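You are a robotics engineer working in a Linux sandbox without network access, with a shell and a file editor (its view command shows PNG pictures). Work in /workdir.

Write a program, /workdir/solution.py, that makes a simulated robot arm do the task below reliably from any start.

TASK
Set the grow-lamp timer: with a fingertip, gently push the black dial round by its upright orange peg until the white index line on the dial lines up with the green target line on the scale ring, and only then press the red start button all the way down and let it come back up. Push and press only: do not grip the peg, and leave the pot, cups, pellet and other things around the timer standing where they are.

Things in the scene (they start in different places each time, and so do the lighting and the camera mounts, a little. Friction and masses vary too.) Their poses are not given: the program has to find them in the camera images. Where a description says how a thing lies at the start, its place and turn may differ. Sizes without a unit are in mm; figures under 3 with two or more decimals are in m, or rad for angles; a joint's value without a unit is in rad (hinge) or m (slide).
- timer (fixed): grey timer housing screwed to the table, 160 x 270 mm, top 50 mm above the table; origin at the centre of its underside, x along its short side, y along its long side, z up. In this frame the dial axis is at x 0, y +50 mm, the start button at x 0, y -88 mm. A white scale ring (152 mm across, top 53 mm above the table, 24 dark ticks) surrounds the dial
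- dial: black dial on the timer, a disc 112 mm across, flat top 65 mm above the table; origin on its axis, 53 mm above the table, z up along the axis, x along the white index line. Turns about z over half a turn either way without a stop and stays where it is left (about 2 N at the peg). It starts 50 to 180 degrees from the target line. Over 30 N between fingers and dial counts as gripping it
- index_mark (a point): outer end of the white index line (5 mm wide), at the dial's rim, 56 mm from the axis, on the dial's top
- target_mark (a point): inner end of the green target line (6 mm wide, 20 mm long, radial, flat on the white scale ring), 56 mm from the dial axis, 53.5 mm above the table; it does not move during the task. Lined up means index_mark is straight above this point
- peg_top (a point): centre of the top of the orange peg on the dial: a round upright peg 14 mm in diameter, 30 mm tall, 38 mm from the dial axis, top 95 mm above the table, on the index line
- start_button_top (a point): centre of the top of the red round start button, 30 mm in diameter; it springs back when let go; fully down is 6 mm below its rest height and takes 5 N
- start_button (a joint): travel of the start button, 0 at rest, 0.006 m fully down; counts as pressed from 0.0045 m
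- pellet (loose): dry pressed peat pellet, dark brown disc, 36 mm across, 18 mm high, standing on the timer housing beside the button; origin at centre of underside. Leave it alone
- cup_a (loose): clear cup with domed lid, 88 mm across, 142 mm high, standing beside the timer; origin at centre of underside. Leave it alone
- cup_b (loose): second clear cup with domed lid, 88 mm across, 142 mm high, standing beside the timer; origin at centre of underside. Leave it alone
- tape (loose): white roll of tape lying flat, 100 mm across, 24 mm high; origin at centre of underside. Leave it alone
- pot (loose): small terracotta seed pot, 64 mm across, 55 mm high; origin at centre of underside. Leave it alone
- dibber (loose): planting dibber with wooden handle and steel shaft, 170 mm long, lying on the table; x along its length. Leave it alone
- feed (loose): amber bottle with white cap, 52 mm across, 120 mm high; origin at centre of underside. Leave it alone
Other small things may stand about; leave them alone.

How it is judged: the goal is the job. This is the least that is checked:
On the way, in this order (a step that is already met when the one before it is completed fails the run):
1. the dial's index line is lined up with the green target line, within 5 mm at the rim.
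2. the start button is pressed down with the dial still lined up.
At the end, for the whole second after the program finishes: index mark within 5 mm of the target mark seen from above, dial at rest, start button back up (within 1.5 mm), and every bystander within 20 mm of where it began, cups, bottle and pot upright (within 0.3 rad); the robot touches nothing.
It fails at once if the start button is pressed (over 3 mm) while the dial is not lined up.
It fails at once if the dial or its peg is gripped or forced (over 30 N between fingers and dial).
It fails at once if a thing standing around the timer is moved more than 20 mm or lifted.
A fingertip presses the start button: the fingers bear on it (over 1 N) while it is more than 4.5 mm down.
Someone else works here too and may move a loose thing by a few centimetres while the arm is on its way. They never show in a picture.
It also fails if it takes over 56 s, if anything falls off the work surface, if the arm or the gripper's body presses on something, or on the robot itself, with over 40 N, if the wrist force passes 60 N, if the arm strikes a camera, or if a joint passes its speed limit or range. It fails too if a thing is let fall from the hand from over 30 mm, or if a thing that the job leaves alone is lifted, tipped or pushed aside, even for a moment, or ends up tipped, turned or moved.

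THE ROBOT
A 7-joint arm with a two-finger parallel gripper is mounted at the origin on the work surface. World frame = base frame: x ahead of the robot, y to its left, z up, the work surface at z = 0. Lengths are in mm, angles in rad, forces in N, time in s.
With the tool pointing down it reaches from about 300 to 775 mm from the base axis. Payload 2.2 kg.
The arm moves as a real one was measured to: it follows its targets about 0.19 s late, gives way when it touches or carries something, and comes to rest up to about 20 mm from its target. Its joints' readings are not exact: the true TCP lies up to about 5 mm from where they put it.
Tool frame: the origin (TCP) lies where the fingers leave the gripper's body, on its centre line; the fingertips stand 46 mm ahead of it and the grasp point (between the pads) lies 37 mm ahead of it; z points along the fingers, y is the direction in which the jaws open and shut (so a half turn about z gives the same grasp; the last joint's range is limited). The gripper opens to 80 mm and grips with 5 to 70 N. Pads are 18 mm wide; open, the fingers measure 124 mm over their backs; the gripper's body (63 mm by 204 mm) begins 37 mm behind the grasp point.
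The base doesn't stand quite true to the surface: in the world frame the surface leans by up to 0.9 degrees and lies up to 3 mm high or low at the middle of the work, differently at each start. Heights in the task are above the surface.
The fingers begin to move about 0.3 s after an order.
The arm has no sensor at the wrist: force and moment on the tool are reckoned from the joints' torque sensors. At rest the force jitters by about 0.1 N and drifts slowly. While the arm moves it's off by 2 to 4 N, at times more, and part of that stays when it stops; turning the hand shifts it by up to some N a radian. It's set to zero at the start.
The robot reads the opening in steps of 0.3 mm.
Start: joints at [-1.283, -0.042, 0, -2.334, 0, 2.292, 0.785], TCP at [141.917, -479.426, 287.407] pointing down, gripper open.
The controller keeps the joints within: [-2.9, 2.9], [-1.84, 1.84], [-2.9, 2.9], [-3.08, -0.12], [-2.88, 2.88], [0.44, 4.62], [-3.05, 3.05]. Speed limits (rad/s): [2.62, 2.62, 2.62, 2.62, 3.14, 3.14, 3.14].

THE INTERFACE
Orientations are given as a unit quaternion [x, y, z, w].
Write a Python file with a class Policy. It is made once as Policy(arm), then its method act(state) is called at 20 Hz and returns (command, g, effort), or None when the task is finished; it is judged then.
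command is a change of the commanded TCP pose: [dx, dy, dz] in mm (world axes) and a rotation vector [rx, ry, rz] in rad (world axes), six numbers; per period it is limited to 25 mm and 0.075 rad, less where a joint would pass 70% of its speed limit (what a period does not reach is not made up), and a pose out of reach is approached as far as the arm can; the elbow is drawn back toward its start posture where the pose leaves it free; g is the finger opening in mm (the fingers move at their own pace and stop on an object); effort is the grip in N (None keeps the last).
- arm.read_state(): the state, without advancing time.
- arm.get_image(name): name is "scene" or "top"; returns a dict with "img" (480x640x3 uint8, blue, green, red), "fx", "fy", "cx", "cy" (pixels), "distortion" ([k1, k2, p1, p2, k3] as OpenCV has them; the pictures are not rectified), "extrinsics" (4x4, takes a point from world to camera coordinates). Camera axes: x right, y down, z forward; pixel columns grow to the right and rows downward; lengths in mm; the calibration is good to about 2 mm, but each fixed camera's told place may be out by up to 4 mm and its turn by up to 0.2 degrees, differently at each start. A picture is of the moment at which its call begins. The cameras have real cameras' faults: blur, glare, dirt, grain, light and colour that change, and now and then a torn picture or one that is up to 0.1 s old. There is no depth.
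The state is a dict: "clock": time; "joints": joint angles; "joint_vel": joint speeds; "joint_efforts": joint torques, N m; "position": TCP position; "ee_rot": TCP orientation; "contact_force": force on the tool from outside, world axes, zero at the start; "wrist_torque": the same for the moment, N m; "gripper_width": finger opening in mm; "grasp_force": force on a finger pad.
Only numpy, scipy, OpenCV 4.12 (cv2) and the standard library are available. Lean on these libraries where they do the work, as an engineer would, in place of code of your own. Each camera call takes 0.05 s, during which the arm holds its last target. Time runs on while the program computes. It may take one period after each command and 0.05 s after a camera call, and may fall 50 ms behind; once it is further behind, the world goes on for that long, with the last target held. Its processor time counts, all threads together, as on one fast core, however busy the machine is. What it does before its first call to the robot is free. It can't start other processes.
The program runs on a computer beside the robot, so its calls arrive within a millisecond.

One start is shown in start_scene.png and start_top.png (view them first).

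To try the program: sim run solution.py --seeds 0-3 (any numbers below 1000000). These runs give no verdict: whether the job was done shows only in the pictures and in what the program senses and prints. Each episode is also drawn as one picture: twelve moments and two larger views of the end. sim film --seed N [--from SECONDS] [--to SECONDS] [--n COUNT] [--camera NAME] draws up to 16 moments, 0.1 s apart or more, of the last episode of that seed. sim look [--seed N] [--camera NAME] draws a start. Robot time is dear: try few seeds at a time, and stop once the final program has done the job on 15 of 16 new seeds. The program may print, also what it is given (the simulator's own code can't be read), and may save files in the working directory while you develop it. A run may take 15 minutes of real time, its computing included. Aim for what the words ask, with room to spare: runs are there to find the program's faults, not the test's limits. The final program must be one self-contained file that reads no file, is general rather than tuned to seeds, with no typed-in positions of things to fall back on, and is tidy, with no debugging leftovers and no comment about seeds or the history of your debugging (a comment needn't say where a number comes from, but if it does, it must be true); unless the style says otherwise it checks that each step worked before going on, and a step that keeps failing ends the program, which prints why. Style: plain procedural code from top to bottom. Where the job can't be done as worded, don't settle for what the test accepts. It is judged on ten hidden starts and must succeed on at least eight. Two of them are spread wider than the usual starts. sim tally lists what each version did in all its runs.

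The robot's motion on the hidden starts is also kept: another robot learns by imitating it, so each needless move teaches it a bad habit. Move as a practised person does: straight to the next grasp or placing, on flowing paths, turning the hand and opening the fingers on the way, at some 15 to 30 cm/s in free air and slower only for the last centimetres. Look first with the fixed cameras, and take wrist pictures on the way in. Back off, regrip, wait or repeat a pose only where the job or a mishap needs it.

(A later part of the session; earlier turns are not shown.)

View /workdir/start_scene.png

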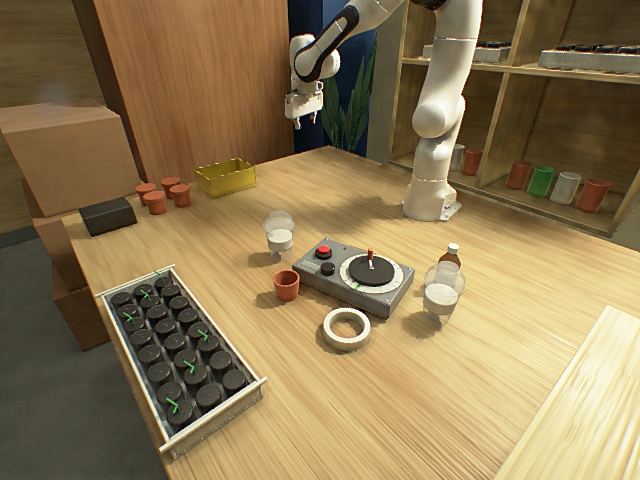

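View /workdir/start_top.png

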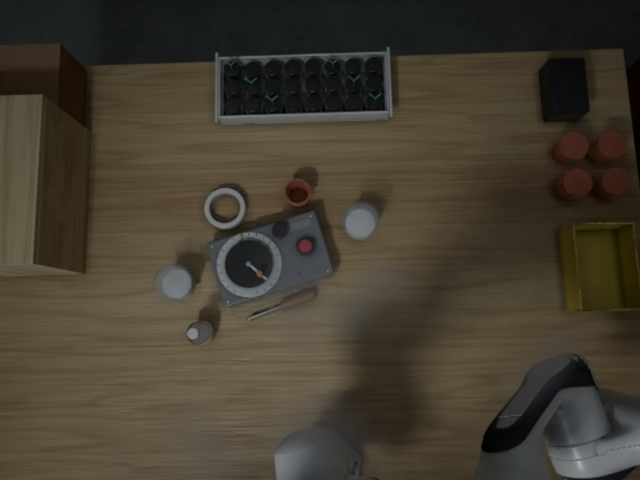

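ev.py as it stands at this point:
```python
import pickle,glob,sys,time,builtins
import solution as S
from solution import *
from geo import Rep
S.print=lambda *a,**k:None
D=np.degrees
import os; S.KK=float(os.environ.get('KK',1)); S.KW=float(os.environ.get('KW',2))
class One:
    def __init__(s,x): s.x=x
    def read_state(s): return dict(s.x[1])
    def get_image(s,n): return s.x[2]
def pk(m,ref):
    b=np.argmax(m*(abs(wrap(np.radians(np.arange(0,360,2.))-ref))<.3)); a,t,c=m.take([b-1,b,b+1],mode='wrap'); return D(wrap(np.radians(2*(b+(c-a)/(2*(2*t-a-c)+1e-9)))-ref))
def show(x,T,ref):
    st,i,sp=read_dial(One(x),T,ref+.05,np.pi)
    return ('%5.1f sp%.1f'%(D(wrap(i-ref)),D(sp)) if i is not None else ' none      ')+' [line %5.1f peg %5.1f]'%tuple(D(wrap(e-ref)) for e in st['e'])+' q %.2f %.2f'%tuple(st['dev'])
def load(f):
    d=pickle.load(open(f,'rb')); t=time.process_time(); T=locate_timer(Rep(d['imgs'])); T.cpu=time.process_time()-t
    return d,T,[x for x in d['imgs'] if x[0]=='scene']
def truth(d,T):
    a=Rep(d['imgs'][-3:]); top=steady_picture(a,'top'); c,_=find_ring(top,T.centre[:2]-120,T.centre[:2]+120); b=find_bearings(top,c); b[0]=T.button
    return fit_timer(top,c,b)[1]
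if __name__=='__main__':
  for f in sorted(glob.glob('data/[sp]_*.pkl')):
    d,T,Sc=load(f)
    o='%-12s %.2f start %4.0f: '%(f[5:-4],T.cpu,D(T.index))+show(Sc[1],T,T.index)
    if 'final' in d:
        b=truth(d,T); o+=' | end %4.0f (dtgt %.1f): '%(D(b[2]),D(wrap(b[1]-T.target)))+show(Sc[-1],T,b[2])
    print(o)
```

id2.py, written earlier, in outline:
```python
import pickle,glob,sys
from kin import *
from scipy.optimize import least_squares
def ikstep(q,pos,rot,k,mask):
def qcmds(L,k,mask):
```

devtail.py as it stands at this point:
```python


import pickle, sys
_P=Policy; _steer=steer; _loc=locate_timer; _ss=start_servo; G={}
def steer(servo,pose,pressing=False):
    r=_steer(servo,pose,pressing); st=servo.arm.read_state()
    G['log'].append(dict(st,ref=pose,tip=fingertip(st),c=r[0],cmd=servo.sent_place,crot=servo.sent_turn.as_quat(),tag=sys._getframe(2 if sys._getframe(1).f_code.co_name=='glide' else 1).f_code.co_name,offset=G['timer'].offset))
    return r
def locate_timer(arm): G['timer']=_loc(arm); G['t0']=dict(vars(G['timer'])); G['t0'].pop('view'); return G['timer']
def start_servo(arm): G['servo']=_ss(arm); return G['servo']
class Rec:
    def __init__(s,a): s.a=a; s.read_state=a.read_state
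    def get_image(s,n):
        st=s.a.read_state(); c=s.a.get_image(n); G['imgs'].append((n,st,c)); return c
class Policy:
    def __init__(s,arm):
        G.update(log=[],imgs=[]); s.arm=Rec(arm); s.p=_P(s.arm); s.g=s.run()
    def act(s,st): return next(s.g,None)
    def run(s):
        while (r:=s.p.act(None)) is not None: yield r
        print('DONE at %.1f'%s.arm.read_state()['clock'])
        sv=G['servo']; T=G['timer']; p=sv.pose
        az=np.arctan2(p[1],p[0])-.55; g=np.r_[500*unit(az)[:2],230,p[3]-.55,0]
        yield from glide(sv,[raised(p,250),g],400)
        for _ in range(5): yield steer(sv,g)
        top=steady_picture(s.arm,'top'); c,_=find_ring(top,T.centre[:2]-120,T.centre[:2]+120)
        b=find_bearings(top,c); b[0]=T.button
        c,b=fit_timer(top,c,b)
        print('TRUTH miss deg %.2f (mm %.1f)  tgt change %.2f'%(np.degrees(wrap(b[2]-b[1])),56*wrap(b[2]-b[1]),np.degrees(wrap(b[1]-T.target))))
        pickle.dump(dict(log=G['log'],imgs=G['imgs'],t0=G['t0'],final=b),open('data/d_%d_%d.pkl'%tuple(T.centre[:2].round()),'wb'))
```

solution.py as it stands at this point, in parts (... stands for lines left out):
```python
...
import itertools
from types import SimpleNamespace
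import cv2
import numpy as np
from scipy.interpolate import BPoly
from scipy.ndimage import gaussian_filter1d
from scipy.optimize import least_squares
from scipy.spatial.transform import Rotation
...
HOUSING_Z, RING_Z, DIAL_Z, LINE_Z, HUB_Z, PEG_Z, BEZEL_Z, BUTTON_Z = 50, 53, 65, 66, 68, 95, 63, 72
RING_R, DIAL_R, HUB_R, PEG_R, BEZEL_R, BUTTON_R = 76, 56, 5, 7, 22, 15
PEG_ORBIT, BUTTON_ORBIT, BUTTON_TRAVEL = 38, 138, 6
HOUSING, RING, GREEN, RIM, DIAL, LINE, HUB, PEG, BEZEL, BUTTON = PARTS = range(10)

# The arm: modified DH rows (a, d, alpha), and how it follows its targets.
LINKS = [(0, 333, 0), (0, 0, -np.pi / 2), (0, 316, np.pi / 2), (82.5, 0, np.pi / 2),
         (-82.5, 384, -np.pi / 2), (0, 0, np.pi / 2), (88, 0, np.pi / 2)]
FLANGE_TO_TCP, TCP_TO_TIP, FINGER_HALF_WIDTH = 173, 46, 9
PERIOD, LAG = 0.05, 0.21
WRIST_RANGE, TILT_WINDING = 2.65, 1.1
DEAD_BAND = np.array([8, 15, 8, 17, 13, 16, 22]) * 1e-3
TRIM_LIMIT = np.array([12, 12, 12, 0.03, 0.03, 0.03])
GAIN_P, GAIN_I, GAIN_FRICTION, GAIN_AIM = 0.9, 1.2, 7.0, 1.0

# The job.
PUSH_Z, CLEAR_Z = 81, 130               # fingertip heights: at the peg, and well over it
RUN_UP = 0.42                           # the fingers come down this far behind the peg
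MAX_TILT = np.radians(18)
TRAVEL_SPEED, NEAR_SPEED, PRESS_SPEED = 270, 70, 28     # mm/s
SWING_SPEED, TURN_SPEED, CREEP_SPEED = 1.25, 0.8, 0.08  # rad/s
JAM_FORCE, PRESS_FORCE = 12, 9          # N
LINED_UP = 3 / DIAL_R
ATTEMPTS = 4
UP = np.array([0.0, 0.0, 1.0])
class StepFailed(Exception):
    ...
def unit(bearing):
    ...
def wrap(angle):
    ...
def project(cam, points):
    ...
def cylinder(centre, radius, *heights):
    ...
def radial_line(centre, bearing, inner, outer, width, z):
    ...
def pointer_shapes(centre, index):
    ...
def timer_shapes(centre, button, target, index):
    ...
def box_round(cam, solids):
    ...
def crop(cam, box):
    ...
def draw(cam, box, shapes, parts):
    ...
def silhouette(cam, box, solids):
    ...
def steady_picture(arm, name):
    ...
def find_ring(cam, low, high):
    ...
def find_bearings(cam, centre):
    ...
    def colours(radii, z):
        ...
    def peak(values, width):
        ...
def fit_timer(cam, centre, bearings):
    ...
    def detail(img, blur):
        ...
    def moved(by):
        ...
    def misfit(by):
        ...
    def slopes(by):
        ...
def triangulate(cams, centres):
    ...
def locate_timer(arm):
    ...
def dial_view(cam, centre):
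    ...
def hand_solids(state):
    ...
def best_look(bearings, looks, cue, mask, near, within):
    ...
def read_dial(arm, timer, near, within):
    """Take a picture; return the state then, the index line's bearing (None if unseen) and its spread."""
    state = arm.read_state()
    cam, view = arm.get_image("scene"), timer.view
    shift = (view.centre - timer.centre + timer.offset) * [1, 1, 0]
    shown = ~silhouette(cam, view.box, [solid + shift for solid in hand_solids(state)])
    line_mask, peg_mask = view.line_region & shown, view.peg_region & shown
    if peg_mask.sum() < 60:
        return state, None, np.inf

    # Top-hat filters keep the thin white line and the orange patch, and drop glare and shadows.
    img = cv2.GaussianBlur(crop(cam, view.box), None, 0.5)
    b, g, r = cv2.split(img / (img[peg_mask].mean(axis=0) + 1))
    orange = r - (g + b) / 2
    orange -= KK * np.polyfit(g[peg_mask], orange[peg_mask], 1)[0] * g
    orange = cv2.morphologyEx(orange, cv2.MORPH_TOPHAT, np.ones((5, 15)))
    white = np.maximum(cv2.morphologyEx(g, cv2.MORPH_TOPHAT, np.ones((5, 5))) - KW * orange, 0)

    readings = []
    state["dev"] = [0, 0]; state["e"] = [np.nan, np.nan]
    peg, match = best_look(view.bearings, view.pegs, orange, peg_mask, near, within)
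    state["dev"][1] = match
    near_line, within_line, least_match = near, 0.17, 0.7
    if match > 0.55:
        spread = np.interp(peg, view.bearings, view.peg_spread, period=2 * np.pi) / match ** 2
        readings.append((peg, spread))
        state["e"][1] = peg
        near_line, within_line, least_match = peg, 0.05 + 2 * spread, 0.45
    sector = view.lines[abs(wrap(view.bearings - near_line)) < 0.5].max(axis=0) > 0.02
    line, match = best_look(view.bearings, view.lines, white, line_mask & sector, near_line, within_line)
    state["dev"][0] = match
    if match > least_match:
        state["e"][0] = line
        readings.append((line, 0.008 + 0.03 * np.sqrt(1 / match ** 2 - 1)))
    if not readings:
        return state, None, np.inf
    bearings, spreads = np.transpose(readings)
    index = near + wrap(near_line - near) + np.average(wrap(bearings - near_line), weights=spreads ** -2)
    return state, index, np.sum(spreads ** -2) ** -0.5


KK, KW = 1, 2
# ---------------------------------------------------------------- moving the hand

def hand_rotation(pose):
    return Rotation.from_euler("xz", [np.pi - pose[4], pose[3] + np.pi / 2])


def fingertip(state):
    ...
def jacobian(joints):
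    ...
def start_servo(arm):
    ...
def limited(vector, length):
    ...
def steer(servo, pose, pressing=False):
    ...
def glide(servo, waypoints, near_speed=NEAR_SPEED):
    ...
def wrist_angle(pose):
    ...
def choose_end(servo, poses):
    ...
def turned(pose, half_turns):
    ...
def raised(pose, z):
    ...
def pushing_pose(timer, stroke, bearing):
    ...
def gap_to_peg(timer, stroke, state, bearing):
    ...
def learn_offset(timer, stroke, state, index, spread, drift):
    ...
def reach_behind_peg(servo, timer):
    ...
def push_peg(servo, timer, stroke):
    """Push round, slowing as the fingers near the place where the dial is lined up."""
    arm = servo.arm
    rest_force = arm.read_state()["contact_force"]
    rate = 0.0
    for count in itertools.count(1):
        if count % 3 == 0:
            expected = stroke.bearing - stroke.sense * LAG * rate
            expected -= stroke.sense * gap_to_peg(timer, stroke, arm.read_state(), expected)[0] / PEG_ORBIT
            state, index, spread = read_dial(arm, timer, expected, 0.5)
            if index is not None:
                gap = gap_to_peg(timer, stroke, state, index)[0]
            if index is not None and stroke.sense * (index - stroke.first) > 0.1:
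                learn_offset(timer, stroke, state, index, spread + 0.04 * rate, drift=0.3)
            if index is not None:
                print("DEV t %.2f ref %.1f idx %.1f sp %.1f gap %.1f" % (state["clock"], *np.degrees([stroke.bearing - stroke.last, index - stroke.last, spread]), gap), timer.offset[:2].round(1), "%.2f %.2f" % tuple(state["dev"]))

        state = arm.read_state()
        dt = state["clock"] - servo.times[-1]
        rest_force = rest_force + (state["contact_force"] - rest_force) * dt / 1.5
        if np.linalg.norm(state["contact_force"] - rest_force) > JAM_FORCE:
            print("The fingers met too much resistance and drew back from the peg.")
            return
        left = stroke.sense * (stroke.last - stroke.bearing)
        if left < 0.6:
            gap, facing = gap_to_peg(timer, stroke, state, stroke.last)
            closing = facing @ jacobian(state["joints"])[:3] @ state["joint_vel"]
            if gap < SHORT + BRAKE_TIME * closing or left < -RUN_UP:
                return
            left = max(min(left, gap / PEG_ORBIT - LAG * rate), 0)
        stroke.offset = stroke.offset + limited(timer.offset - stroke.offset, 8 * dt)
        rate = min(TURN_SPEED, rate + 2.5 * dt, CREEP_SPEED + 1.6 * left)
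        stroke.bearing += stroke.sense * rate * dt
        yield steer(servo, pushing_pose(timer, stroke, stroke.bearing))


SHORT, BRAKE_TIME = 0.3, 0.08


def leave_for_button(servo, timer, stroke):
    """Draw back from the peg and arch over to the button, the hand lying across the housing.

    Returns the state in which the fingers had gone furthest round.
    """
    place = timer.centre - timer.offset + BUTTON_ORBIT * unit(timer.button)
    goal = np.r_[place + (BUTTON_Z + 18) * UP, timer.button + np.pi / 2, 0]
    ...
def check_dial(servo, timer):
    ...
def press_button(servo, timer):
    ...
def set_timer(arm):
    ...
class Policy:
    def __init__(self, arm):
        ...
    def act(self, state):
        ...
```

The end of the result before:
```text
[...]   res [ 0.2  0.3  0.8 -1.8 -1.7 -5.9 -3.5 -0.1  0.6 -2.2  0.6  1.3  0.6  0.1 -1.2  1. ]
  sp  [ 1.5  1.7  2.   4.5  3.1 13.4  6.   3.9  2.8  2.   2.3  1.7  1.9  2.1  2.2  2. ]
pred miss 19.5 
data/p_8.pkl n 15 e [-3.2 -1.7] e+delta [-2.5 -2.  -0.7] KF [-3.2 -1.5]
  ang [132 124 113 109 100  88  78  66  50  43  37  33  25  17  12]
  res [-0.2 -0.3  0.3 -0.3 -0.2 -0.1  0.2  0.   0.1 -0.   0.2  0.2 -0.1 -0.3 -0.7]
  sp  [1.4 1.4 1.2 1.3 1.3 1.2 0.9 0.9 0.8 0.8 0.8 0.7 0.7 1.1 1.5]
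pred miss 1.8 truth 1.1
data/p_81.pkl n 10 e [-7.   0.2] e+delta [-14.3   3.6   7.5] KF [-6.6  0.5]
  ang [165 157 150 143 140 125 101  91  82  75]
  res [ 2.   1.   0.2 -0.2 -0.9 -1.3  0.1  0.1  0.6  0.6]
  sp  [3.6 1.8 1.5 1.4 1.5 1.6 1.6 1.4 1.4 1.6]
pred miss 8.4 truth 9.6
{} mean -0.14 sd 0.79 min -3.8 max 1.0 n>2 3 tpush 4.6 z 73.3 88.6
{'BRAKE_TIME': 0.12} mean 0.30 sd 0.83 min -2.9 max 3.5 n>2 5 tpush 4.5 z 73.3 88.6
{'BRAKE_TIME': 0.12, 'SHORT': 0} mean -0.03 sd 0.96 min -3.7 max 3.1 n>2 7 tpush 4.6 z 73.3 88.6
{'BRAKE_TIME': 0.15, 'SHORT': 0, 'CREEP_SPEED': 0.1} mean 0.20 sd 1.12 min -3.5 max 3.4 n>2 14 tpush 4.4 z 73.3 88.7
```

```bash
cd /workdir; python3 - <<'E'
s=open('solution.py').read()
def rep(a,b):
    global s
    assert s.count(a)==1,a
    s=s.replace(a,b)
rep("""    orange = r - (g + b) / 2
    orange -= KK * np.polyfit(g[peg_mask], orange[peg_mask], 1)[0] * g
    orange = cv2.morphologyEx(orange, cv2""","    orange = cv2.morphologyEx(r - (g + b) / 2, cv2")
rep("KW * orange","orange"); rep("KK, KW = 1, 2\n","")
rep("SHORT, BRAKE_TIME = 0.3, 0.08\n\n\n",""); rep("SHORT + BRAKE_TIME","0.3 + BRAKE_TIME")
rep("PERIOD, LAG = 0.05, 0.21","PERIOD, LAG, BRAKE_TIME = 0.05, 0.21, 0.085")
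open('solution.py','w').write(s)
s=open('devtail.py').read()
s=s.replace("        pickle.dump(dict(log","""        import gzip
        for n,st,c in G['imgs'][6:-3]:
            u,v=project(c,T.centre+60*UP).astype(int); im=np.zeros_like(c['img']); sl=np.s_[max(v-90,0):v+60,u-90:u+90]; im[sl]=c['img'][sl]; c['img']=im
        pickle.dump(dict(log""").replace("open('data/d_%d_%d.pkl'%tuple(T.centre[:2].round()),'wb'))","gzip.open('data/d_%d_%d.pkl'%tuple(T.centre[:2].round()),'wb',1)); print('FILE data/d_%d_%d.pkl'%tuple(T.centre[:2].round()))")
open('devtail.py','w').write(s)
E
cat > go.sh <<'E'
cat solution.py devtail.py > dev.py
for s in "$@"; do (sim run dev.py --seeds $s > out_$s.txt; f=$(grep FILE out_$s.txt | awk '{print $2}'); [ -n "$f" ] && zcat < $f > data/q_$s.pkl && rm $f) & done; wait
E
bash go.sh 76 81 95 7; cat out_{76,81,95,7}.txt
```

```text
seed 76: ran (22.63 s, 0.53 s of it while the program computed)
  peaks (forces smoothed over 0.04 s; joint_speed as a share of its limit): {'wrist_N': 18.73, 'joint_speed': 0.35}
  printed:
    DEV [522.62524672  80.52426215   0.        ] [-0.95295047 -3.2734697   0.        ] [274.88095302   7.84639839 248.53344205] [-0.55925221  0.10688554 -0.30091612]
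    DEV t 4.62 ref -126.3 idx -118.0 sp 2.1 gap 13.9 [0. 0.] 0.58 0.61
    DEV t 4.82 ref -117.2 idx -119.4 sp 1.3 gap 2.4 [0. 0.] 0.90 0.51
    DEV t 5.02 ref -108.0 idx -119.1 sp 1.0 gap 0.7 [0. 0.] 0.91 0.77
    DEV t 5.22 ref -98.8 idx -117.4 sp 1.1 gap -3.1 [0. 0.] 0.90 0.78
    DEV t 5.42 ref -89.7 idx -108.0 sp 1.4 gap -2.4 [-1.9 -0. ] 0.80 0.74
    DEV t 5.62 ref -80.5 idx -95.4 sp 1.9 gap 0.4 [-1.7  0.1] 0.63 0.76
    DEV t 5.82 ref -71.3 idx -84.6 sp 2.0 gap 0.3 [-1.7  0.2] 0.67 0.72
    DEV t 6.02 ref -62.2 idx -73.0 sp 4.5 gap 0.5 [-1.6  0.4] 0.00 0.75
    DEV t 6.22 ref -53.0 idx -67.1 sp 4.3 gap -2.0 [-1.7 -0.2] 0.18 0.86
    DEV t 6.42 ref -43.8 idx -59.5 sp 5.5 gap -3.1 [-1.7 -0.9] 0.41 0.91
    DEV t 6.62 ref -34.7 idx -48.9 sp 9.8 gap -2.2 [-1.7 -1.2] 0.36 0.84
    DEV t 6.82 ref -25.5 idx -37.0 sp 5.6 gap -0.8 [-1.7 -1.3] 0.34 0.86
    DEV t 7.02 ref -17.7 idx -18.7 sp 3.2 gap 5.1 [-2.   0.8] 0.25 0.78
    DEV t 7.22 ref -12.9 idx -10.0 sp 3.0 gap 2.9 [-2.3  2. ] 0.37 0.74
    DEV t 7.42 ref -10.0 idx -6.4 sp 2.3 gap 1.4 [-2.5  2.7] 0.32 0.81
    DEV t 7.62 ref -7.6 idx -6.5 sp 2.2 gap 0.6 [-2.6  2.9] 0.40 0.83
    DEV t 7.82 ref -5.2 idx -6.9 sp 2.3 gap 0.0 [-2.6  2.9] 0.38 0.80
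    DEV t 8.02 ref -3.0 idx -8.0 sp 2.4 gap -1.0 [-2.5  2.7] 0.35 0.81
    DEV t 8.22 ref -1.3 idx -7.8 sp 2.3 gap -2.0 [-2.2  2.2] 0.36 0.81
    DEV t 8.42 ref -0.1 idx 1.0 sp 3.1 gap 2.5 [-2.4  2.6] 0.28 0.66
    DEV check 3.6 sp 1.4 [0.64 0.9 ]
    DEV check 3.6 sp 1.4 [0.64 0.89]
    DEV predicted -0.4
    The index line is 3.5 mm from the target line.
    DEV t 12.97 ref 20.4 idx 2.3 sp 1.5 gap 11.8 [-2.9  5. ] 0.81 0.65
    DEV t 13.17 ref 17.1 idx 1.8 sp 1.5 gap 5.6 [-2.9  5. ] 0.82 0.62
    DEV t 13.37 ref 12.9 idx 1.6 sp 1.5 gap 10.4 [-2.9  5. ] 0.82 0.55
    DEV t 13.57 ref 8.9 idx 0.9 sp 1.6 gap 5.0 [-2.9  5. ] 0.83 0.00
    DEV t 13.77 ref 6.9 idx 1.0 sp 1.6 gap 4.9 [-2.9  5. ] 0.83 0.26
    DEV t 14.17 ref 2.1 idx 1.1 sp 1.8 gap 1.3 [-2.9  5. ] 0.80 0.24
    DEV check -1.3 sp 1.5 [0.55 0.9 ]
    DEV check -1.3 sp 1.5 [0.54 0.89]
    DEV predicted 1.3
    The index line is 1.3 mm from the target line.
    DEV press z 69.3 stop 66.2 force 13.4 [-0.1  0.3]
    The start button was pressed to its stop and let go.
    DONE at 18.8
    TRUTH miss deg -2.23 (mm -2.2)  tgt change 0.29
    FILE data/d_523_79.pkl
seed 76 drawn, picture: /workdir/pics/film_26_76.png
1 run
seed 81: ran (17.7 s, 0.5 s of it while the program computed)
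  peaks (forces smoothed over 0.04 s; joint_speed as a share of its limit): {'wrist_N': 23.77, 'joint_speed': 0.47}
  printed:
    DEV [462.7572345  -57.04424026   0.        ] [ 1.0794961  -3.46302926  0.        ] [251.84355444 314.38584243 132.45626815] [ 0.26513564 -1.18940016 -2.13209174]
    DEV t 3.78 ref 201.1 idx 175.7 sp 2.4 gap 15.8 [0. 0.] 0.65 0.91
    DEV t 3.98 ref 194.3 idx 174.9 sp 2.4 gap 19.0 [0. 0.] 0.65 0.92
    DEV t 4.18 ref 185.1 idx 176.6 sp 2.1 gap 11.6 [0. 0.] 0.72 0.89
    DEV t 4.38 ref 175.9 idx 176.6 sp 2.4 gap 4.1 [0. 0.] 0.66 0.86
    DEV t 4.58 ref 166.8 idx 176.7 sp 2.8 gap -1.9 [0. 0.] 0.57 0.85
    DEV t 4.78 ref 157.6 idx 170.8 sp 3.5 gap -3.0 [-1.5 -0.8] 0.48 0.80
    DEV t 4.98 ref 148.4 idx 165.1 sp 2.4 gap -2.7 [-2.7 -1.1] 0.65 0.69
    DEV t 5.18 ref 139.3 idx 155.6 sp 1.7 gap -3.0 [-4.2 -0.6] 0.81 0.38
    DEV t 5.38 ref 130.1 idx 146.6 sp 1.4 gap -2.7 [-5.4  0.5] 0.87 0.73
    DEV t 5.58 ref 120.9 idx 141.6 sp 1.9 gap -1.8 [-5.9  1.3] 0.75 0.58
    DEV t 5.78 ref 111.8 idx 134.9 sp 2.0 gap -2.3 [-6.4  2.4] 0.72 0.56
    DEV t 5.98 ref 102.6 idx 122.0 sp 1.9 gap -0.6 [-6.5  2.7] 0.60 0.73
    DEV t 6.18 ref 93.4 idx 106.0 sp 1.5 gap -0.2 [-6.5  2.7] 0.40 0.90
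    DEV t 6.38 ref 84.2 idx 85.2 sp 1.3 gap 1.3 [-6.4  2.1] 0.59 0.93
    DEV t 6.58 ref 75.1 idx 76.9 sp 1.3 gap 1.5 [-6.4  1.5] 0.67 0.91
    DEV t 6.78 ref 65.9 idx 70.1 sp 1.5 gap 1.5 [-6.4  1. ] 0.70 0.81
    DEV t 6.98 ref 56.7 idx 63.3 sp 2.3 gap 1.2 [-6.5  0.8] 0.52 0.66
    DEV check -0.6 sp 1.1 [0.93 0.9 ]
    DEV check -0.6 sp 1.1 [0.93 0.91]
    DEV predicted -0.2
    The index line is 0.6 mm from the target line.
    DEV press z 69.4 stop 66.1 force 16.3 [ 4.1 -1.6]
    The start button was pressed to its stop and let go.
    DONE at 13.9
    TRUTH miss deg -0.39 (mm -0.4)  tgt change -0.03
    FILE data/d_464_-58.pkl
seed 81 drawn, picture: /workdir/pics/film_23_81.png
1 run
seed 95: ran (18.65 s, 0.45 s of it while the program computed)
  peaks (forces smoothed over 0.04 s; joint_speed as a share of its limit): {'wrist_N': 22.75, 'joint_speed': 0.59}
  printed:
    DEV [480.10003878 113.39307022   0.        ] [4.78195368 8.08134297 0.        ] [245.73141384  -1.64662912 140.65895729] [ 2.90765914  0.04709064 -1.21127295]
    DEV t 5.22 ref 121.8 idx 139.9 sp 2.1 gap -5.0 [0. 0.] 0.71 0.00
    DEV t 5.42 ref 112.7 idx 126.3 sp 2.1 gap -4.8 [-3.  -1.6] 0.73 0.02
    DEV t 5.62 ref 103.5 idx 119.8 sp 1.9 gap -1.2 [-3.5 -1.7] 0.76 0.00
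    DEV t 5.83 ref 94.3 idx 111.5 sp 1.6 gap -0.8 [-3.9 -1.5] 0.84 0.18
    DEV t 6.03 ref 85.2 idx 104.5 sp 2.0 gap -0.2 [-3.9 -1.4] 0.75 0.30
    DEV t 6.62 ref 57.7 idx 69.8 sp 1.8 gap 1.4 [-3.6 -2.3] 0.63 0.66
    DEV t 6.83 ref 48.5 idx 50.5 sp 1.3 gap 0.3 [-3.5 -2.4] 0.87 0.59
    DEV t 7.03 ref 39.3 idx 41.3 sp 1.2 gap 0.7 [-3.4 -2.7] 0.89 0.61
    DEV t 7.22 ref 30.1 idx 36.3 sp 1.2 gap 1.0 [-3.4 -3.1] 0.91 0.04
    DEV t 7.42 ref 21.9 idx 31.1 sp 1.4 gap -0.7 [-3.4 -2.9] 0.88 0.23
    DEV t 7.83 ref 10.2 idx 17.2 sp 1.3 gap -0.0 [-3.4 -2.9] 0.91 0.00
    DEV t 8.03 ref 6.4 idx 10.9 sp 1.2 gap 0.7 [-3.5 -3.2] 0.91 0.00
    DEV t 8.22 ref 3.7 idx 9.2 sp 1.4 gap -0.2 [-3.4 -3.1] 0.88 0.17
    DEV t 8.43 ref 1.8 idx 8.1 sp 1.7 gap 0.0 [-3.5 -3.1] 0.82 0.16
    DEV t 8.62 ref 0.5 idx 5.2 sp 1.4 gap 0.2 [-3.5 -3.1] 0.88 0.23
    DEV check -0.5 sp 1.6 [0.78 0.73]
    DEV check -0.5 sp 1.6 [0.76 0.74]
    DEV predicted -0.4
    The index line is 0.5 mm from the target line.
    DEV press z 66.2 stop 65.2 force 14.2 [2.  0.4]
    The start button was pressed to its stop and let go.
    DONE at 14.9
    TRUTH miss deg -1.29 (mm -1.3)  tgt change -0.16
    FILE data/d_481_116.pkl
seed 95 drawn, picture: /workdir/pics/film_25_95.png
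1 run
seed 7: ran (16.65 s, 0.45 s of it while the program computed)
  peaks (forces smoothed over 0.04 s; joint_speed as a share of its limit): {'wrist_N': 20.41, 'joint_speed': 0.56}
  printed:
    DEV [570.45083692 135.11301361   0.        ] [-9.49283379 -1.33351933  0.        ] [272.89951113 324.04931154 208.37904811] [ 0.46739778 -0.12428997 -0.5349632 ]
    DEV t 5.93 ref -76.9 idx -89.5 sp 1.5 gap -3.4 [-2.2  1.3] 0.71 0.70
    DEV t 6.13 ref -67.7 idx -87.9 sp 0.7 gap -2.4 [-3.8  1.2] 0.96 0.92
    DEV t 6.33 ref -58.5 idx -79.6 sp 0.7 gap -0.5 [-4.1  1. ] 0.98 0.93
    DEV t 6.53 ref -49.4 idx -63.8 sp 0.7 gap -0.1 [-4.2  0.9] 0.98 0.94
    DEV t 6.73 ref -40.2 idx -51.7 sp 0.9 gap 0.3 [-4.1  1.1] 0.94 0.94
    DEV t 6.93 ref -31.0 idx -42.3 sp 1.0 gap 0.8 [-3.9  1.6] 0.92 0.94
    DEV t 7.13 ref -22.0 idx -32.4 sp 1.0 gap 0.7 [-3.8  1.9] 0.94 0.95
    DEV t 7.33 ref -15.0 idx -23.0 sp 1.1 gap 0.4 [-3.7  2.2] 0.92 0.94
    DEV t 7.53 ref -9.9 idx -14.8 sp 1.1 gap 0.3 [-3.7  2.4] 0.94 0.92
    DEV t 7.73 ref -6.3 idx -11.0 sp 1.0 gap 0.2 [-3.7  2.5] 0.95 0.94
    DEV t 7.93 ref -3.7 idx -4.9 sp 1.0 gap 0.3 [-3.6  2.7] 0.95 0.96
    DEV check -0.1 sp 0.9 [0.97 0.95]
    DEV check -0.1 sp 0.9 [0.97 0.95]
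    DEV predicted -0.2
    The index line is 0.1 mm from the target line.
    DEV press z 69.4 stop 66.7 force 15.9 [4.2 1.5]
    The start button was pressed to its stop and let go.
    DONE at 12.8
    TRUTH miss deg -0.22 (mm -0.2)  tgt change 0.07
    FILE data/d_567_136.pkl
seed 7 drawn, picture: /workdir/pics/film_24_7.png
1 run
```

```bash
cd /workdir; cat > ev6.py <<'E'
from ev import *
np.set_printoptions(suppress=True,linewidth=250,precision=1)
for n in sys.argv[1:]:
    d=pickle.load(open(f'data/{n}.pkl','rb')); L=d['log']; k=[i for i,l in enumerate(L) if l['tag'].startswith('press')]; L=L[k[0]-12:k[-1]+1:1]
    print(n,L[0]['clock'],L[-1]['clock']); 
    for nm,v in (('z',[l['tip'][2] for l in L]),('ref',[l['ref'][2] for l in L]),('Fz',[l['contact_force'][2] for l in L]),('Fx',[l['contact_force'][0] for l in L]),('exy',[np.hypot(*(l['tip']-l['ref'][:3])[:2]) for l in L])): print(nm.ljust(4),' '.join('%5.1f'%x for x in v[::2]))
E
python3 ev6.py q_7 q_81 q_95 q_76; sim film --seed 81 --from 2.5 --to 14 --n 16
```

```text
q_7 9.3833 12.7333
z    139.7 120.4 102.4  90.2  85.9  87.3  93.6  95.0  91.8  84.0  78.0  76.0  76.4  78.1  78.7  76.8  74.4  73.6  72.9  71.6  70.0  69.5  69.4  69.3  69.2  69.5  69.5  69.6  71.1  76.7  87.6 105.0 122.5
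ref  106.4  97.8  93.3  91.3  90.8  90.7  89.3  86.5  83.7  80.9  78.1  75.3  72.5  69.7  66.9  64.1  61.3  58.5  55.7  52.9  50.1  47.3  46.0  47.3  51.9  60.5  72.5  86.4 100.5 114.4 124.6 129.2 130.0
Fz     1.9   2.1   0.9   0.8  -1.7  -0.0  -0.7  -1.8   1.6   1.1   0.9   0.5   0.9   1.5   1.1   0.0   2.1   3.9   3.4   3.6   5.9  12.4  15.2  17.4  19.7  11.8  10.9   5.3   3.0  -1.5  -3.0  -1.2  -0.2
Fx    -4.9  -4.4  -3.4  -6.0  -5.5  -5.0  -6.8  -7.0  -3.4  -7.1  -4.8  -5.0  -5.3  -5.9  -5.0  -4.3  -3.0  -2.6  -2.8  -0.9  -1.5  -6.4  -7.2  -7.6 -10.0  -8.5  -4.5   0.2   0.2  -6.1  -5.6  -5.4  -4.3
exy   14.2   7.2   6.9   7.0   7.3   3.7   7.3   8.0   3.7   6.1   9.7   6.6   2.4   3.8   6.2   5.7   4.7   4.4   4.4   4.4   4.4   4.5   4.5   4.5   4.5   4.6   4.4   4.4   4.4   3.6   3.3   4.3   4.5
q_81 10.6833 13.8333
z    137.7 124.0 111.3 102.3  96.4  91.7  88.7  89.5  87.1  81.6  77.8  76.4  76.7  77.6  76.3  74.4  73.5  72.5  71.0  69.5  69.5  69.4  69.3  69.4  69.4  69.5  69.9  73.5  82.7  98.5 115.5
ref  106.3  97.5  92.8  90.8  90.1  90.1  88.7  85.9  83.1  80.3  77.5  74.7  71.9  69.1  66.3  63.5  60.7  57.9  55.1  52.3  49.5  50.0  53.0  60.1  71.1  84.7  99.0 113.3 124.1 129.2 130.0
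Fz     3.0   1.5   0.9   1.0  -1.2   0.9   0.9   0.8   1.6  -0.2  -1.4   0.6   0.9   0.5   1.0   3.2   2.9   4.1   3.9  16.0  16.0  17.2  24.0  19.9  16.7  11.4   4.2   2.1  -2.0  -1.7  -0.3
Fx    -1.5  -1.9  -1.3  -2.1  -2.2  -0.1  -2.3  -1.3  -0.7  -1.2  -2.1  -2.0  -1.9  -2.2  -1.9   0.4  -0.0  -0.3  -0.4  -6.9  -7.1  -6.6  -8.6  -6.9  -2.3   0.8   3.9   0.8  -2.4  -1.7  -2.3
exy   21.1   9.6   9.3   4.4   3.0   5.5   3.9   5.1   2.6   8.4   9.9   6.2   1.0   4.6   5.6   4.5   4.3   4.3   4.3   4.4   4.4   4.4   4.4   4.5   4.3   4.2   3.8   2.6   0.8   1.7   0.8
q_95 11.525 14.825
z    127.4 114.8 103.3  95.5  91.1  90.6  93.5  92.3  90.0  87.5  85.3  83.5  82.0  80.6  78.7  76.3  73.6  71.0  69.3  67.9  66.6  66.2  66.2  66.1  66.1  66.1  66.2  66.6  69.8  78.4  93.8 112.2 126.5
ref  102.9  95.4  91.4  89.7  89.2  89.2  87.8  85.0  82.2  79.4  76.6  73.8  71.0  68.2  65.4  62.6  59.8  57.0  54.2  51.4  48.6  45.8  46.3  49.0  55.6  66.0  79.2  93.1 107.6 120.0 127.5 129.9 130.0
Fz     0.1   0.5  -0.7   0.5   0.5  -0.3  -1.3  -1.8   0.7   0.1  -0.7   0.1   0.6  -1.8   1.4   0.1  -1.3   0.2   5.0   2.8   4.1  12.5  13.6  21.0  20.6  17.0  11.1   4.6   0.8  -2.3  -4.2   0.4  -0.9
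Fx    -2.2  -3.5  -2.9  -2.3  -2.5  -3.4  -3.2  -1.5   1.1  -1.1  -1.0  -2.4  -2.1  -1.9  -3.2  -2.8  -2.7  -1.9  -1.6  -3.3  -3.9  -9.7  -9.5 -12.3 -11.1  -9.0  -2.9   1.8   0.9  -2.1  -1.7  -0.0  -1.2
exy   15.0   7.1   6.7   7.1   4.7   0.5   7.1   6.1   3.7   1.4   1.3   0.6   1.2   2.5   2.7   2.2   2.0   1.9   1.9   1.9   1.9   2.0   2.0   2.0   2.0   2.0   1.7   1.7   1.4   1.8   2.8   3.0   2.1
q_76 15.7167 18.7167
z    142.8 126.9 112.4 100.6  91.9  87.4  87.2  88.5  87.1  83.6  80.5  78.5  77.1  75.8  74.7  73.7  72.3  70.7  69.4  69.4  69.3  69.2  69.3  69.4  69.4  70.1  75.2  86.8 104.0 120.4
ref  108.4  98.8  93.6  91.1  90.3  90.2  88.8  86.0  83.2  80.4  77.6  74.8  72.0  69.2  66.4  63.6  60.8  58.0  55.2  52.4  53.0  56.2  63.8  75.3  89.1 103.8 117.7 126.7 129.8 130.0
Fz     1.0   0.7   1.0   1.7   2.6   0.5   1.5   2.3   2.1   1.4   1.4   1.3  -0.2   1.5   3.0   4.9   5.3   6.0  13.5  14.6  15.8  18.1  18.0  13.8   9.8   4.7   0.7  -1.2   1.9   3.5
Fx     1.4   1.7   1.9   2.2   2.3   2.1   1.3   2.1   1.8   0.6   2.1   1.4   1.3   0.9   0.7   1.1   1.7   1.6  -4.9  -5.3  -4.3  -5.3  -5.7  -4.6   0.7   4.0   2.7   3.8   1.4   2.7
exy   26.4  12.1   3.9   1.1   1.0   1.0   1.4   1.8   1.1   3.1   3.5   2.0   0.9   0.4   0.4   0.4   0.4   0.4   0.3   0.3   0.3   0.4   0.3   0.3   0.3   0.3   0.4   2.1   1.6   0.6
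picture: /workdir/pics/part_0_81.png
```

View /workdir/pics/part_0_81.png

```bash
cd /workdir; cat > id4.py <<'E'
from id2 import *
from scipy.ndimage import uniform_filter1d
def sim2(t,Qc,X,q0):
    # X: (P,30) batch: D,T1,T2*7,d*7,off*7,M*7
    P=len(X); D,T1=X[:,0],X[:,1:2];T2=X[:,2:9];d=X[:,9:16]/1000;off=X[:,16:23]/1000;M=X[:,23:30]**2
    dt=.005; ts=np.arange(t[0],t[-1]+.02,dt); tt=np.c_[t,t+.0499].ravel()
    U=np.array([np.interp(ts[:,None]-D,tt,np.c_[np.r_[Qc[0,j],Qc[:-1,j]],Qc[:,j]].ravel()) for j in range(7)]).transpose(1,2,0)
    f=np.tile(Qc[0],(P,1));q=np.tile(q0,(P,1));v=0*q;o=[];a=1-np.exp(-dt/T1)
    for u in U:
        o.append(q);f=f+(u-f)*a; e=f-q-off+M*v/dt; v=(e-np.clip(e,-d,d))/(M/dt+T2); q=q+v*dt
    return np.array(o)[np.round((t-t[0])/dt).astype(int)].transpose(1,0,2)
if __name__=='__main__':
  f=sys.argv[1]
  L=pickle.load(open(f,'rb'))['log']; L=[l for l in L if l['tag']!='run']
  t=np.array([l['clock'] for l in L]);Q=np.array([l['joints'] for l in L])
  tp=[l['clock'] for l in L if l['tag'].startswith('press')][0]
  w=np.array([(not l['tag'].startswith('push')) and (l['clock']<tp+.8) for l in L])
  Js=np.array([fk(q,219)[2]*np.array([1,1,1,200,200,200])[:,None] for q in Q])
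  q=Q0.copy();Qc=[]
  for i,l in enumerate(L):
    for it in range(6):
        p,R,J=fk(q); e=np.r_[l['cmd']-p,(Rotation.from_quat(l['crot'])*R.inv()).as_rotvec()]
        Ji=np.linalg.pinv(J); N=np.eye(7)-Ji@J; j=min(i+4,len(L)-1); q=q+Ji@e+N@(Q[j]-q)
    Qc.append(q)
  Qc=np.array(Qc)
  x0=np.r_[.04,.03,[.11]*7,[8,16,8,19,16,17,24],[0]*7,[.06]*4,[.02]*3]; sc=np.r_[[.02]*9,[3]*14,[.02]*7]
  def F(X): return np.c_[np.einsum('nij,pnj->pni',Js,sim2(t,Qc,X,Q[0])-Q)[:,w].reshape(len(X),-1),(X-x0)/sc*2]
  def Jf(x): r=F(np.vstack([x,x+np.diag(sc*.03)])); return ((r[1:]-r[0])/(sc*.03)[:,None]).T
  r=least_squares(lambda x:F(x[None])[0],x0,Jf,loss='soft_l1',f_scale=1,max_nfev=40,x_scale=sc,bounds=(np.r_[-.03,[.002]*8,[0]*7,[-30]*7,[0]*7],100))
  print(f,'rms',np.sqrt((r.fun[:-30].reshape(-1,6)**2).mean(0)).round(1),r.x[:9],r.x[9:23].round(1),r.x[23:]); np.save(f[:-4]+'_dyn.npy',r.x)
E
export OMP_NUM_THREADS=1; for n in q_7 q_81 q_95 q_76; do python3 id4.py data/$n.pkl & done; wait; for n in p_1 p_2 p_8; do python3 id4.py data/$n.pkl & done; wait
```

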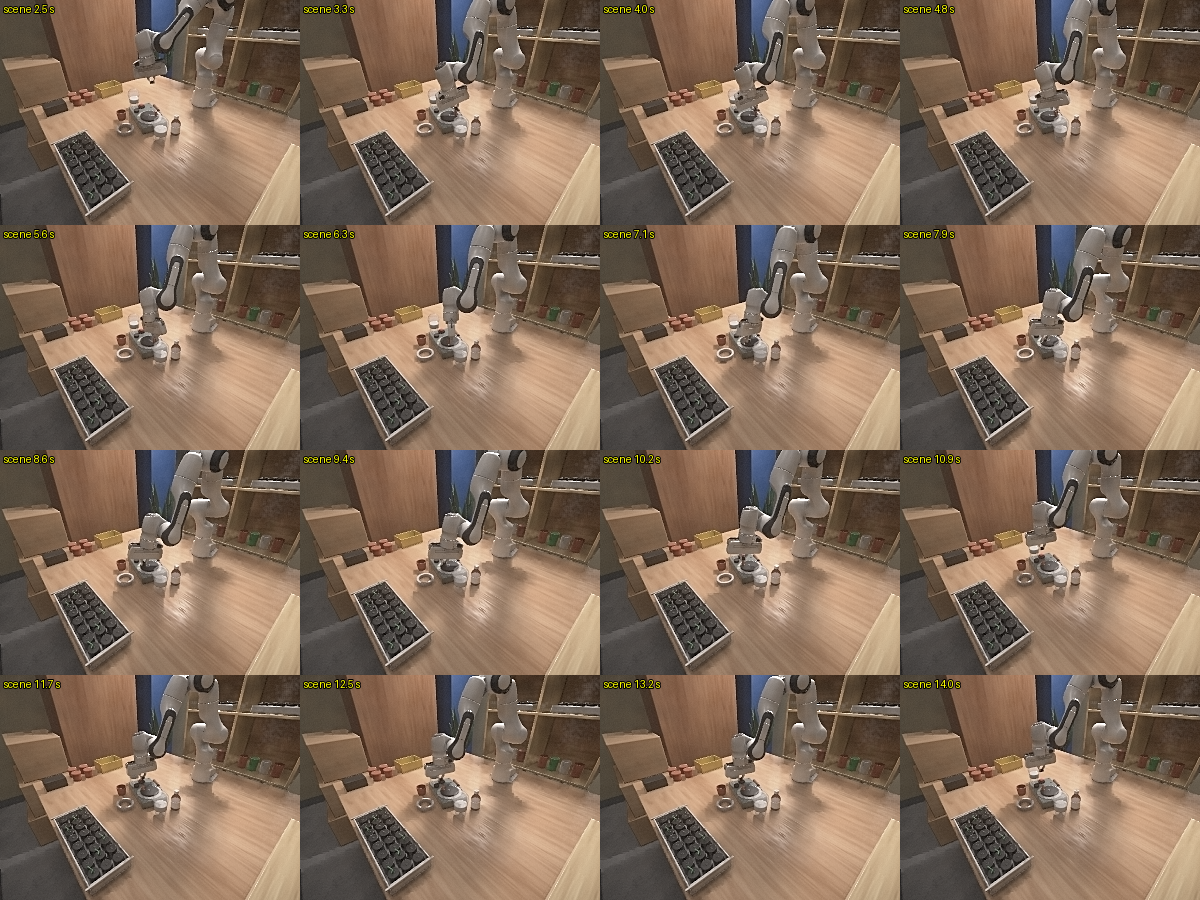

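```text
data/q_95.pkl rms [2.5 1.5 3.3 1.1 1.7 0.9] [0.055 0.03  0.104 0.175 0.11  0.146 0.089 0.193 0.105] [  2.9  10.    0.5  14.8  15.5   4.2  25.2  -5.1 -11.2   3.7   0.5  -0.3  -2.1  -3.1] [0.094 0.08  0.08  0.058 0.012 0.017 0.027]
data/q_7.pkl rms [2.8 1.2 2.9 1.5 1.4 0.6] [0.085 0.009 0.094 0.16  0.088 0.156 0.092 0.209 0.1  ] [ 1.5  7.5  1.6  6.2 11.8  7.2 19.6  4.2 -8.4 -2.9  2.1 -4.5 -8.5  3.1] [0.075 0.099 0.074 0.09  0.012 0.119 0.028]
data/q_76.pkl rms [3.4 1.7 3.  1.2 2.1 0.9] [0.07  0.011 0.097 0.139 0.096 0.141 0.088 0.154 0.108] [  4.   15.    4.1  14.   13.3  13.   21.3   7.7 -10.4  -6.5  -2.1  -0.8  -1.9  -0.1] [0.087 0.106 0.063 0.103 0.013 0.091 0.014]
data/q_81.pkl rms [3.1 0.9 2.6 0.9 1.8 1.5] [0.054 0.011 0.103 0.181 0.12  0.181 0.145 0.19  0.146] [  8.4  10.9   4.    7.9  14.1   8.7  23.7  -9.7 -13.5   6.8  -0.5   0.9  -3.8   6.5] [0.096 0.112 0.099 0.112 0.031 0.118 0.022]
data/p_2.pkl rms [2.7 1.1 2.4 1.3 1.7 0.7] [0.054 0.03  0.096 0.156 0.098 0.134 0.117 0.128 0.123] [ 1.3 15.9  3.  19.2 13.8 15.6 21.1  0.8 -9.4 -0.2  0.3  0.9 -4.4  1.1] [0.085 0.098 0.088 0.078 0.019 0.104 0.021]
data/p_1.pkl rms [2.2 1.2 2.4 1.1 1.3 0.6] [0.065 0.009 0.106 0.172 0.112 0.194 0.12  0.183 0.131] [ 2.3 11.9  3.   8.3 12.9  9.8 21.3 -0.9 -8.1  0.4  2.5 -0.5 -6.4  2.8] [0.095 0.122 0.096 0.069 0.048 0.123 0.04 ]
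Traceback (most recent call last):
  File "/workdir/id4.py", line 16, in <module>
    tp=[l['clock'] for l in L if l['tag'].startswith('press')][0]
       ~~~~~~~~~~~~~~~~~~~~~~~~~~~~~~~~~~~~~~~~~~~~~~~~~~~~~~~^^^
IndexError: list index out of range
```

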